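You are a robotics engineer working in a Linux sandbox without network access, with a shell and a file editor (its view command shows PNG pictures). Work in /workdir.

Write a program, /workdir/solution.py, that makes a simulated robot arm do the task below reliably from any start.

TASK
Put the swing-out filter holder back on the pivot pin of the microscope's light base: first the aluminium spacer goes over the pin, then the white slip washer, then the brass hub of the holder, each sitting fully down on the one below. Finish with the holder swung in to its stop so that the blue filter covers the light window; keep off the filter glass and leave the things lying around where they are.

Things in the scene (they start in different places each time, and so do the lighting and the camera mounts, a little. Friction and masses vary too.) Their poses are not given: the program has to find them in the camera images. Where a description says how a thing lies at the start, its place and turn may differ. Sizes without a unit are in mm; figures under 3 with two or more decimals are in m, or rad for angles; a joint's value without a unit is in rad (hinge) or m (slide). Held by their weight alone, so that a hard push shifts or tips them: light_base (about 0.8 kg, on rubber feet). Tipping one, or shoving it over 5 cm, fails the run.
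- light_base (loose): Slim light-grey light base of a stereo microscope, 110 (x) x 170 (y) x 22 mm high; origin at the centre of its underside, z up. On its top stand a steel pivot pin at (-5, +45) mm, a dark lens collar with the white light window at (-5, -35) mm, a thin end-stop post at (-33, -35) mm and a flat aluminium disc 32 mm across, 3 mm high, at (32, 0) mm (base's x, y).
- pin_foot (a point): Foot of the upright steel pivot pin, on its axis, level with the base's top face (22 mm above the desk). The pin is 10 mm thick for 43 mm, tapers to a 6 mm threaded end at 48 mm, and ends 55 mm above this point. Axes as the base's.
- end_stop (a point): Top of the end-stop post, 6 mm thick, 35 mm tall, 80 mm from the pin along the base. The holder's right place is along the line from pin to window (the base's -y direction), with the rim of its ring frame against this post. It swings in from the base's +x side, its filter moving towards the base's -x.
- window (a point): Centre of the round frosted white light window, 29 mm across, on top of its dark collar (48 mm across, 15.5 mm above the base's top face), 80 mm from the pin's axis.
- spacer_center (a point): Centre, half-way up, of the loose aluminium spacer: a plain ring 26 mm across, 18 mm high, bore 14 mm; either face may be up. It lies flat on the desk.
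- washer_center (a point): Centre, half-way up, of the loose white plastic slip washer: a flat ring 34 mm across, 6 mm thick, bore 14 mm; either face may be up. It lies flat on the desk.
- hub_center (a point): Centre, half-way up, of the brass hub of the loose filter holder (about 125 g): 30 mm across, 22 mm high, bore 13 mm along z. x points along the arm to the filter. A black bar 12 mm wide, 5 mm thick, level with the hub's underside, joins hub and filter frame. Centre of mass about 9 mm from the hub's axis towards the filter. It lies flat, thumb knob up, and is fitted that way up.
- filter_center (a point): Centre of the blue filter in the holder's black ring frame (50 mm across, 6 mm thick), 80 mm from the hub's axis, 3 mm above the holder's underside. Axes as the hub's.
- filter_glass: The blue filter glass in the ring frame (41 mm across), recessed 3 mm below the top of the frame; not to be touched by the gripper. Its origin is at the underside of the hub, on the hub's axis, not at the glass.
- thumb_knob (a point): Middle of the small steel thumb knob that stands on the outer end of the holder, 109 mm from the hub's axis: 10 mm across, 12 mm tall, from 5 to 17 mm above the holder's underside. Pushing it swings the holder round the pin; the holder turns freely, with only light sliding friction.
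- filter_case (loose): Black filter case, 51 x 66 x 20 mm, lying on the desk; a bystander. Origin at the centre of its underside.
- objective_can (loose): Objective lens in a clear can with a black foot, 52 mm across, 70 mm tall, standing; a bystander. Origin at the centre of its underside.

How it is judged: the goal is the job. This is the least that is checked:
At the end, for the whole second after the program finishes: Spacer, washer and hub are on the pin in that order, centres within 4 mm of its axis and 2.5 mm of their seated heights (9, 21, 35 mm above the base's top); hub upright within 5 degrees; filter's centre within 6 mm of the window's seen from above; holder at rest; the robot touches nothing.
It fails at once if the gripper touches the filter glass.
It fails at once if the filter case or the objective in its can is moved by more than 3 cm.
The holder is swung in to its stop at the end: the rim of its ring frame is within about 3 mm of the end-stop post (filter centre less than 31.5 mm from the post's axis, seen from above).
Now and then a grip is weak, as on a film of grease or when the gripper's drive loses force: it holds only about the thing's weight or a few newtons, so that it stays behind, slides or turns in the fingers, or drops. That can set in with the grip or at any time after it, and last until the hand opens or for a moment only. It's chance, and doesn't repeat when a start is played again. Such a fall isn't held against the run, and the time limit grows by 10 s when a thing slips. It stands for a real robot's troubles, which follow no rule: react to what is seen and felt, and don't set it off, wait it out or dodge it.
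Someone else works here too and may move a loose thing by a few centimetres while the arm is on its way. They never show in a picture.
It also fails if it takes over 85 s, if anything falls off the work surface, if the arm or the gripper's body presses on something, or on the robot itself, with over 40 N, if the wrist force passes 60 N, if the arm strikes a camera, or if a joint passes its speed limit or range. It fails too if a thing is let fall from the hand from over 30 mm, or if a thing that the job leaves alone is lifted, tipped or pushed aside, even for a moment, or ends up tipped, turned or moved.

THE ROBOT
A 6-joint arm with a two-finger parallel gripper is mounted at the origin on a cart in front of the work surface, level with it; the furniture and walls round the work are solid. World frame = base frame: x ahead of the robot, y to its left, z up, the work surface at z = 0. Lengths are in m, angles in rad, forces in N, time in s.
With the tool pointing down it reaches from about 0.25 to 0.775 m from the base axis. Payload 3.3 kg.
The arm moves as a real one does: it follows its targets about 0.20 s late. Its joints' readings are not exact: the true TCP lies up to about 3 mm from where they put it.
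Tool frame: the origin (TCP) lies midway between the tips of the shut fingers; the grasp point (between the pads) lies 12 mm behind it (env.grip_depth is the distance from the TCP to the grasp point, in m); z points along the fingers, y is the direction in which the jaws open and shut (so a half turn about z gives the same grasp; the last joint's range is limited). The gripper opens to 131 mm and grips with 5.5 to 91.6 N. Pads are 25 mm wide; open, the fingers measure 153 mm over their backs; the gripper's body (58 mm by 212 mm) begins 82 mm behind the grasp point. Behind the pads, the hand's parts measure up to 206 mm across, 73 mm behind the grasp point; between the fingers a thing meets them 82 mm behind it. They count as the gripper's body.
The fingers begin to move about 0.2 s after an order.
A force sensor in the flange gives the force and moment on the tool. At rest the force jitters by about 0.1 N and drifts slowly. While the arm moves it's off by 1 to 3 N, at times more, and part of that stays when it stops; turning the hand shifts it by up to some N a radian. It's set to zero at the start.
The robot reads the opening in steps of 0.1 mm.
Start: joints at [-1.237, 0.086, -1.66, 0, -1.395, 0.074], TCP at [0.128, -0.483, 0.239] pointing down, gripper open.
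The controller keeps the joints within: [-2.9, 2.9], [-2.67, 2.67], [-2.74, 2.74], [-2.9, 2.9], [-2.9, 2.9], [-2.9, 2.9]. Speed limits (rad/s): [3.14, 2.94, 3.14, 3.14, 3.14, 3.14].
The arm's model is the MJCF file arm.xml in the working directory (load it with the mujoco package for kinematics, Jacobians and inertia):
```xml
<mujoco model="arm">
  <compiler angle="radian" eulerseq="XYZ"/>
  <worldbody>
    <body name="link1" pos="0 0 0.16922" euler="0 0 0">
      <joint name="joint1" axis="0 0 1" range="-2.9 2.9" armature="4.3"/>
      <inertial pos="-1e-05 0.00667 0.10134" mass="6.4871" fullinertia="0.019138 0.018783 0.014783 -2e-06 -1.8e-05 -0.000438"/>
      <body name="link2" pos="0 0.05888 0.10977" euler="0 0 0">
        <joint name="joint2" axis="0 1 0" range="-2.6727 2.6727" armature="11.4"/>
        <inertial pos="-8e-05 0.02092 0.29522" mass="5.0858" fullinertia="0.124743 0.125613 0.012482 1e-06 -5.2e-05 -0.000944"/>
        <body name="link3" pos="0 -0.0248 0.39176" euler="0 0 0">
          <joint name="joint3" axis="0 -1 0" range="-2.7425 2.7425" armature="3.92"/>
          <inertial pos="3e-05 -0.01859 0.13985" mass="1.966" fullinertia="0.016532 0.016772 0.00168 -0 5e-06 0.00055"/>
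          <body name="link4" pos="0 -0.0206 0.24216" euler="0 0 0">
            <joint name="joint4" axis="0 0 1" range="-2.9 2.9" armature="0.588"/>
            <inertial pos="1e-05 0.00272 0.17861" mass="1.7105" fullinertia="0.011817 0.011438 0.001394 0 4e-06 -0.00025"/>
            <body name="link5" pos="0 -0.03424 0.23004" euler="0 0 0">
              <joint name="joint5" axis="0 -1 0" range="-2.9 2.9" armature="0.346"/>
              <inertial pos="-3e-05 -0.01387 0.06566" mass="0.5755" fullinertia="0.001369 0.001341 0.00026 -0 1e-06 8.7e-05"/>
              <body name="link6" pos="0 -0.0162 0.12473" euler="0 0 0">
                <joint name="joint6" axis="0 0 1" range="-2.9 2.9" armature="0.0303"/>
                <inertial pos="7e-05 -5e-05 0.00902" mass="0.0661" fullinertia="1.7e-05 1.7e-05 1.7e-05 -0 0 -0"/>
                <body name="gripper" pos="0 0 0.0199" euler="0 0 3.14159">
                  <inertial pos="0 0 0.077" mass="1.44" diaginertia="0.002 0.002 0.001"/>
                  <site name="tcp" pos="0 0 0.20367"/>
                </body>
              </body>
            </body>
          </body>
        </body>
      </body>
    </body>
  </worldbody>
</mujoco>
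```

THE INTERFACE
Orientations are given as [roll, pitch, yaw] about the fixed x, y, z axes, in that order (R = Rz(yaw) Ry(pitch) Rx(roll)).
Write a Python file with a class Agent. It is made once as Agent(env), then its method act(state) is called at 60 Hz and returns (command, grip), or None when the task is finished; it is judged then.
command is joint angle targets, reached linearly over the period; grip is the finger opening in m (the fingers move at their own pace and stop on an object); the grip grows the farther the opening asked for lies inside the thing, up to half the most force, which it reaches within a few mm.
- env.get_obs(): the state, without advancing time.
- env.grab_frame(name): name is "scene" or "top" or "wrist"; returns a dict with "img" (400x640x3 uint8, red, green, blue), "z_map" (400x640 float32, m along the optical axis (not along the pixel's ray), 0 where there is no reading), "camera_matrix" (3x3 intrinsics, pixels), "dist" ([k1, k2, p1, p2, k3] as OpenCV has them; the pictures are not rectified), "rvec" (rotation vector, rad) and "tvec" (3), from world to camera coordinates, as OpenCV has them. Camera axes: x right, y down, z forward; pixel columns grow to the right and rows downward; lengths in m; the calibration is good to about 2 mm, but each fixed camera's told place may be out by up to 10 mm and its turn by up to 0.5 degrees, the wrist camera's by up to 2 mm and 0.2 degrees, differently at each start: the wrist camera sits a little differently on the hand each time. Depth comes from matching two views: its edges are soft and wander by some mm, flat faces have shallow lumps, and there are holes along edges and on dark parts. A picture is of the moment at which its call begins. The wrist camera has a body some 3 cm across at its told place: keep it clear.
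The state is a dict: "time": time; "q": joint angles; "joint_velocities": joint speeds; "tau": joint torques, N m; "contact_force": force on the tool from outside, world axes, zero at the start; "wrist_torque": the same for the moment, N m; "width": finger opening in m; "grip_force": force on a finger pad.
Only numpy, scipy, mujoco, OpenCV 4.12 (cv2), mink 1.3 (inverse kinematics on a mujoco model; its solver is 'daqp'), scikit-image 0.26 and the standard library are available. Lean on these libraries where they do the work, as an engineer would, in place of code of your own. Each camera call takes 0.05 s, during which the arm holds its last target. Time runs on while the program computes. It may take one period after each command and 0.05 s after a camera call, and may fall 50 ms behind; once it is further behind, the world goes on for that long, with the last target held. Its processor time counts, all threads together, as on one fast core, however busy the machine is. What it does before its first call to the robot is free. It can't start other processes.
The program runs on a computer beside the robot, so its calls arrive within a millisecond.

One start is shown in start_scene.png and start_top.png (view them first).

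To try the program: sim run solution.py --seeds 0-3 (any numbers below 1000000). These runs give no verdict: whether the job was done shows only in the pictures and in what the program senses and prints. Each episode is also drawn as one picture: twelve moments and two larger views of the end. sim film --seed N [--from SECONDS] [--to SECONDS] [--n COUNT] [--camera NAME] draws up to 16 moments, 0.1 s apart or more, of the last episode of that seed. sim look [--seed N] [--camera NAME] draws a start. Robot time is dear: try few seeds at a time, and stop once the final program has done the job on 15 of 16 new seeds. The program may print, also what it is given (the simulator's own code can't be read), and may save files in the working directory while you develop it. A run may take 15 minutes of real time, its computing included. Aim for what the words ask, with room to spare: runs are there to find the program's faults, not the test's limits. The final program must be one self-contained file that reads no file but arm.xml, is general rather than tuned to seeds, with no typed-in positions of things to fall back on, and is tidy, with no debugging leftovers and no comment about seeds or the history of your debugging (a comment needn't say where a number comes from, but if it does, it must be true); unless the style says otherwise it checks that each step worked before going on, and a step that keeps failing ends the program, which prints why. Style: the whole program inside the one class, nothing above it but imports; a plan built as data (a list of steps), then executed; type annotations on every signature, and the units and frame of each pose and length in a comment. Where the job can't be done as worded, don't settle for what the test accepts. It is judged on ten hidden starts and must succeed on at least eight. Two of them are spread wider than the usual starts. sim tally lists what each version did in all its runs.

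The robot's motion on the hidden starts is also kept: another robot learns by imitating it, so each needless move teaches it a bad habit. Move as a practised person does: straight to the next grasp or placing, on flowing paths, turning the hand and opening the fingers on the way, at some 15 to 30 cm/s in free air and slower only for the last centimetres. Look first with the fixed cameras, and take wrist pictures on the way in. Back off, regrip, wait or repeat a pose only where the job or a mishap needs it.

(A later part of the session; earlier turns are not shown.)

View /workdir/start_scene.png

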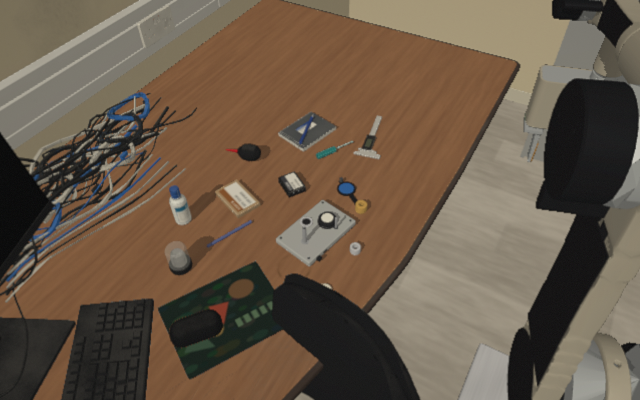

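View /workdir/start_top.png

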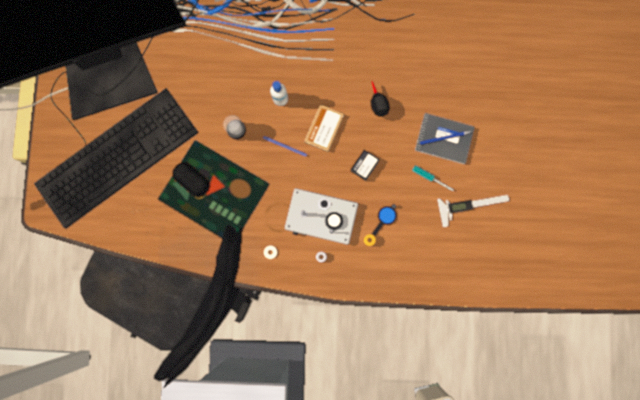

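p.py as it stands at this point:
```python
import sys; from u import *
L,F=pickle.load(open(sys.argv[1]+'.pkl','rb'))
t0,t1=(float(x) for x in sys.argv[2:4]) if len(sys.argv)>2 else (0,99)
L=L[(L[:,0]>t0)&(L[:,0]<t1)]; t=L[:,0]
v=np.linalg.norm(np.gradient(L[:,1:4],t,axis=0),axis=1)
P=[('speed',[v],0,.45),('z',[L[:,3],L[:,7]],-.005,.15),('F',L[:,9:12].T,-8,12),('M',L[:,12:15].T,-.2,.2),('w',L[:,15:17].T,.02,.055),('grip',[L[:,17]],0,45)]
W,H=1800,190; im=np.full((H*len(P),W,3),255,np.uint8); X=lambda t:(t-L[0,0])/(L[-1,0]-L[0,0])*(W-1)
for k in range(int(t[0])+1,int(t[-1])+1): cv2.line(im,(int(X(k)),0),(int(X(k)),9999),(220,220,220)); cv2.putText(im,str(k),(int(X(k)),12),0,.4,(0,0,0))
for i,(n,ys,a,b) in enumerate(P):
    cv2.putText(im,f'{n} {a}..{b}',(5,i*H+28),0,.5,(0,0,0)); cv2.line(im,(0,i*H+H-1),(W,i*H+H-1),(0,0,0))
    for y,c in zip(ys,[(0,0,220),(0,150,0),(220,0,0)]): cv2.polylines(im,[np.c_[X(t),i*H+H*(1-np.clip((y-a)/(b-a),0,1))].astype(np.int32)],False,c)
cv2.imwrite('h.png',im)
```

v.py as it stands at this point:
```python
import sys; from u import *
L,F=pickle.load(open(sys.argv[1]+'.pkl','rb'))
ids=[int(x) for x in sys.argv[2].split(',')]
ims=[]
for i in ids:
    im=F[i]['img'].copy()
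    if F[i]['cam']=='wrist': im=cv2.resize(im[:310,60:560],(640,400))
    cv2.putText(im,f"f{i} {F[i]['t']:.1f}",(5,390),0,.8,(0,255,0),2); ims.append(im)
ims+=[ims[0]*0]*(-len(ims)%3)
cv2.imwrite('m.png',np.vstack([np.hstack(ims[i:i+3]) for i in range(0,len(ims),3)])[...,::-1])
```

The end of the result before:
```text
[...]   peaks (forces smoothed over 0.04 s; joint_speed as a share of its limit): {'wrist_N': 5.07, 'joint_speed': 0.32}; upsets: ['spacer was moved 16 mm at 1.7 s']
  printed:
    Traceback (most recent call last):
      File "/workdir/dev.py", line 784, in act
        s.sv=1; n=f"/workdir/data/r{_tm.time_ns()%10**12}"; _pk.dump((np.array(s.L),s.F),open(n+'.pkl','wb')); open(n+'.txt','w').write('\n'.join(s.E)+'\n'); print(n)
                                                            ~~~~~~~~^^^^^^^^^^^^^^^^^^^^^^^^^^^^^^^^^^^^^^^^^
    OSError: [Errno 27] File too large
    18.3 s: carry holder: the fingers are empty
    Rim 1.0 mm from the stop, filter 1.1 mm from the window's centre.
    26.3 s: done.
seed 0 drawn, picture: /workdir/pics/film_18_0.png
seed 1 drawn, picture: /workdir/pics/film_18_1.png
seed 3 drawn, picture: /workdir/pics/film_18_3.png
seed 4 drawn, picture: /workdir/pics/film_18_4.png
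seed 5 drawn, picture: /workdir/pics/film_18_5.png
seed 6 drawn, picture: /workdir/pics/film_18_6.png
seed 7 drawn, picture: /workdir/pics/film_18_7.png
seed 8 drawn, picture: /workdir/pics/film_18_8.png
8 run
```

```bash
cd /workdir; wc -l solution.py; ls -la data | tail -14; sed -n '/pick washer/,$p' data/r495759745652.txt | head -40 | cut -c1-150; grep -h -E "lower|== (carry|seat)|f[0-9]+ spacer" data/r505833038120.txt data/r512693217025.txt | cut -c1-150; python3 p.py data/r495759745652 8 13; python3 v.py data/r495759745652 3,4,12,13,14,15
```

View /workdir/h.png

View /workdir/pics/film_18_0.png

```text
747 solution.py
-rw-r--r-- 1 agent agent 55786987 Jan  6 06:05 r512693217025.pkl
-rw-r--r-- 1 agent agent     6533 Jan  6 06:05 r512693217025.txt
-rw-r--r-- 1 agent agent 53983361 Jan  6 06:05 r557412052824.pkl
-rw-r--r-- 1 agent agent     6669 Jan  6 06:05 r557412052824.txt
-rw-r--r-- 1 agent agent 67108864 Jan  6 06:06 r591704890246.pkl
-rw-r--r-- 1 agent agent  5377896 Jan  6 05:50 start_1799214654884320539.pkl
-rw-r--r-- 1 agent agent  5377896 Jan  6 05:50 start_1799214654912299454.pkl
-rw-r--r-- 1 agent agent  5377896 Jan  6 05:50 start_1799214655401683204.pkl
-rw-r--r-- 1 agent agent  5377896 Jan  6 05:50 start_1799214656698055782.pkl
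-rw-r--r-- 1 agent agent  5377896 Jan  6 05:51 start_1799214662192458347.pkl
-rw-r--r-- 1 agent agent  5377896 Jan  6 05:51 start_1799214662442663366.pkl
-rw-r--r-- 1 agent agent  5377896 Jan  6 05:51 start_1799214662587733697.pkl
-rw-r--r-- 1 agent agent  5377896 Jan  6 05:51 start_1799214663673716656.pkl
-rw-r--r-- 1 agent agent 29096661 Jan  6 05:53 survey.pkl
7.36 == pick washer [  545.9  -168.5    26.6 -1641.1] w 0.04389 0.0
8.07    f9 washer 1.0 [ 4.436e+02 -3.476e+02 -1.000e-01] [ 0.  -0.1 -0. ] | tool [132.1  70.3  98.8] 
8.39    f10 washer 1.0 [ 443.3 -347.3   -0.5] [-0. -0. -0.] | tool [59.3 35.  97.8] 
8.71    f11 washer 1.0 [ 4.432e+02 -3.474e+02 -2.000e-01] [-0.1  0.  -0. ] | tool [ 9.3  8.4 64.7] 
8.78 == grip washer [  448.2  -342.5    54.  -1645. ] w 0.051975 0.0
9.62   lower 1.8 False [  443.2  -347.4     2.7 -1643.3] [  443.2  -347.4     1.8 -1643.3]
10.03    f12 washer 0.88 [ 441.6 -347.9    0.8] [-0.1  0.  -0. ] | tool [0.6 1.6 1.2] 
10.03 == carry washer [  443.3  -347.5     2.  -1643.4] w 0.032760000000000004 3.8
10.32 !! the fingers are empty
10.32 == recover washer [  442.6  -347.2     3.2 -1643.1] w 0.032025 0.1
10.59   fitted False []
10.59    f13 washer 0.97 [ 4.411e+02 -3.471e+02 -3.000e-01] [-0.2  0.1 -0. ] | tool [ 1.2  2.3 26.9] 
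10.59 == pick washer [  443.5  -346.1    26.5 -1646.1] w 0.039900000000000005 0.0
10.91    f14 washer 1.0 [ 4.412e+02 -3.472e+02 -2.000e-01] [-0.2  0.1 -0. ] | tool [ 3.7  2.7 32.4] 
11.22    f15 washer 0.98 [ 4.411e+02 -3.472e+02 -1.000e-01] [-0.1  0.  -0. ] | tool [ 2.9  4.2 47.2] 
11.29 == grip washer [  444.9  -345.2    46.9 -1639.7] w 0.051975 0.0
12.14   lower 1.8 False [  441.   -347.3     2.7 -1643.1] [  441.1  -347.2     1.8 -1643.3]
12.54    f16 washer 0.91 [ 439.4 -347.7    0.8] [-0.1  0.  -0. ] | tool [0.5 1.7 1.2] 
12.54 == carry washer [  441.1  -347.3     1.9 -1643.1] w 0.032760000000000004 4.7
12.84 !! the fingers are empty
12.84 == recover washer [  440.4  -346.9     3.1 -1643.1] w 0.03213 0.0
13.11   fitted False []
13.11    f17 washer 0.98 [ 4.395e+02 -3.467e+02 -1.000e-01] [-0.2  0.1 -0. ] | tool [ 1.   2.  26.7] 
13.11 == pick washer [  441.5  -345.9    26.6 -1646.1] w 0.039900000000000005 0.0
13.43    f18 washer 0.98 [ 4.395e+02 -3.466e+02 -4.000e-01] [-0.1  0.  -0. ] | tool [ 3.3  2.4 32.6] 
13.74    f19 washer 1.0 [ 4.395e+02 -3.466e+02 -2.000e-01] [-0.2  0.1 -0. ] | tool [ 2.8  4.  47.1] 
13.81 == grip washer [  443.3  -344.5    46.8 -1639.9] w 0.051975 0.0
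14.66   lower 1.8 False [  439.5  -346.6     2.7 -1643.4] [  439.5  -346.6     1.8 -1643.3]
15.06    f20 washer 0.89 [ 437.8 -347.1    0.8] [-0.2  0.1 -0. ] | tool [0.6 1.7 1.1] 
15.06 == carry washer [  439.5  -346.7     1.9 -1643.4] w 0.032760000000000004 4.1
15.36 !! the fingers are empty
15.36 == recover washer [  438.9  -346.2     3.1 -1643.4] w 0.032025 0.0
15.62   fitted False []
15.62    f21 washer 0.98 [ 4.378e+02 -3.460e+02 -2.000e-01] [-0.2  0.1 -0. ] | tool [ 1.   2.2 26.8] 
15.62 == pick washer [  440.   -345.2    26.6 -1646.3] w 0.039900000000000005 0.0
15.94    f22 washer 0.98 [ 4.378e+02 -3.460e+02 -1.000e-01] [-0.1  0.1 -0. ] | tool [ 3.4  2.6 32.3] 
16.27    f23 washer 1.0 [ 4.378e+02 -3.460e+02 -2.000e-01] [-0.1  0.1 -0. ] | tool [ 2.7  4.  47.1] 
16.34 == grip washer [  441.7  -344.3    46.6 -1640. ] w 0.051975 0.0
17.18   lower 1.8 False [  437.8  -346.      2.8 -1643.4] [  437.8  -346.      1.8 -1643.3]
17.59    f24 washer 0.87 [ 436.2 -346.5    0.8] [-0.1  0.1 -0. ] | tool [0.6 1.6 1.1] 
0.02    f0 spacer 0.98 [ 419.6 -268.9   -6.5] [-0.  0. -0.] | tool [-131.9 -336.4  244.7] 
1.75    f2 spacer 0.33 [ 366.9 -232.8   -7.4] [ 0.  0. -0.] | tool [-75.8  14.3 125.2] 
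2.08    f3 spacer 1.0 [ 425.2 -270.5   -5.2] [-0.1  0.1  0. ] | tool [ -9.5 -11.8  70.7] 
3.23   lower -1.0 False [ 4.2570e+02 -2.7070e+02 -1.0000e-01 -1.8289e+03] [ 4.2520e+02 -2.7050e+02 -1.0000e+00 -1.8288e+03]
3.62    f4 spacer 0.98 [ 424.3 -271.    -4. ] [-0.1  0.1  0. ] | tool [0.8 0.9 3.2] 
3.62 == carry spacer [ 4.2530e+02 -2.7050e+02 -9.0000e-01 -1.8289e+03] w 0.0252 14.8
3.95    f5 spacer 0.98 [ 421.8 -269.5   -1. ] [-0.4  0.8 -0. ] | tool [0.8 0.9 3.4] 
4.28    f6 spacer 1.0 [ 447.1 -254.    56.8] [-0.6  0.6 -0.1] | tool [0.8 0.9 3.5] 
4.62    f7 spacer 0.98 [ 512.1 -210.5   87.6] [-0.6  0.  -0. ] | tool [0.8 0.9 3.2] 
4.95    f8 spacer 0.7 [ 580.9 -162.9   87.9] [-0.5  0.1  0. ] | tool [0.7 0.9 2.9] 
5.27 == seat spacer [  613.2  -141.7    87.9 -1828. ] w 0.02478 34.9
7.10   lower 21.0 False [  616.5  -140.     21.9 -1828.9] [  616.5  -140.     21.  -1828.8]
9.68   lower -2.9 True [ 4.4000e+02 -1.7500e+02 -1.6000e+00 -1.8178e+03] [ 4.4000e+02 -1.7500e+02 -1.6000e+00 -1.8177e+03]
10.03 == carry washer [ 4.3890e+02 -1.7490e+02 -1.7000e+00 -1.8171e+03] w 0.03444 12.6
11.55 == seat washer [  613.5  -143.3    86.7 -1819.8] w 0.032760000000000004 33.5
13.03   lower 38.0 False [  616.3  -140.8    38.9 -1817.7] [  616.2  -140.8    38.  -1817.7]
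16.38   lower -0.1 False [ 517.2 -329.4    0.8 -659.3] [ 5.172e+02 -3.294e+02 -1.000e-01 -6.593e+02]
16.80 == carry holder [ 517.3 -329.5    0.  -659.3] w 0.028665 17.9
18.68 == seat holder [  615.5  -141.8    88.3 -1630.7] w 0.028560000000000002 26.3
20.05   lower 46.1 False [  616.2  -140.6    47.  -1630.6] [  616.2  -140.6    46.1 -1630.5]
0.02    f0 spacer 0.98 [ 518.8 -150.    -9.6] [ 0. -0. -0.] | tool [-221.3 -462.8  247.9] 
2.36    f2 spacer 1.0 [ 515.9 -148.3   -5.8] [-0.1  0.1 -0. ] | tool [-55.2 -42.5 132.4] 
2.69    f3 spacer 1.0 [ 515.2 -149.2   -4.2] [-0.   0.1 -0. ] | tool [-13.2  -9.5  76.5] 
3.81   lower -0.7 False [ 5.1530e+02 -1.4920e+02  3.0000e-01 -1.8244e+03] [ 5.1520e+02 -1.4920e+02 -7.0000e-01 -1.8243e+03]
4.19    f4 spacer 0.96 [ 514.  -149.4   -3.7] [-0.   0.1 -0. ] | tool [0.6 1.2 3.2] 
4.19 == carry spacer [ 5.1540e+02 -1.4910e+02 -5.0000e-01 -1.8243e+03] w 0.0252 20.6
4.53    f5 spacer 0.93 [ 511.2 -148.8   -0.7] [-0.4  0.6 -0. ] | tool [0.7 1.3 3.3] 
4.86    f6 spacer 0.94 [ 546.1 -157.6   58.7] [-0.4  0.1  0.2] | tool [0.6 1.2 3.4] 
5.19    f7 spacer 0.89 [ 614.  -180.9   83.7] [-0.7  0.1  0.2] | tool [0.6 1.3 3.4] 
5.53    f8 spacer 0.89 [ 640.4 -191.6   83.9] [-0.6  0.4  0.2] | tool [0.7 1.3 3.4] 
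5.74 == seat spacer [  643.1  -193.8    87.9 -1823.6] w 0.024885 38.7
7.58   lower 21.7 False [  643.5  -194.7    22.6 -1824.3] [  643.5  -194.7    21.7 -1824.3]
10.21   lower -2.5 False [ 5.1150e+02 -2.2350e+02 -1.6000e+00 -1.8196e+03] [  511.6  -223.5    -2.5 -1819.6]
10.56 == carry washer [ 5.1040e+02 -2.2370e+02 -1.8000e+00 -1.8188e+03] w 0.03444 11.6
12.04 == seat washer [  642.2  -197.3    87.  -1820.2] w 0.03255 25.2
13.53   lower 38.3 False [  643.2  -195.7    39.2 -1819.6] [  643.1  -195.7    38.3 -1819.6]
16.79   lower 0.2 False [ 447.5 -399.9    1.2 -902.4] [ 4.475e+02 -4.000e+02  2.000e-01 -9.023e+02]
17.21 == carry holder [ 4.476e+02 -4.000e+02  4.000e-01 -9.024e+02] w 0.028665 18.3
19.16 == seat holder [  642.   -198.3    90.8 -1629.4] w 0.028560000000000002 26.2
20.52   lower 46.4 False [  643.4  -194.6    47.3 -1634.9] [  643.4  -194.6    46.4 -1634.8]
```

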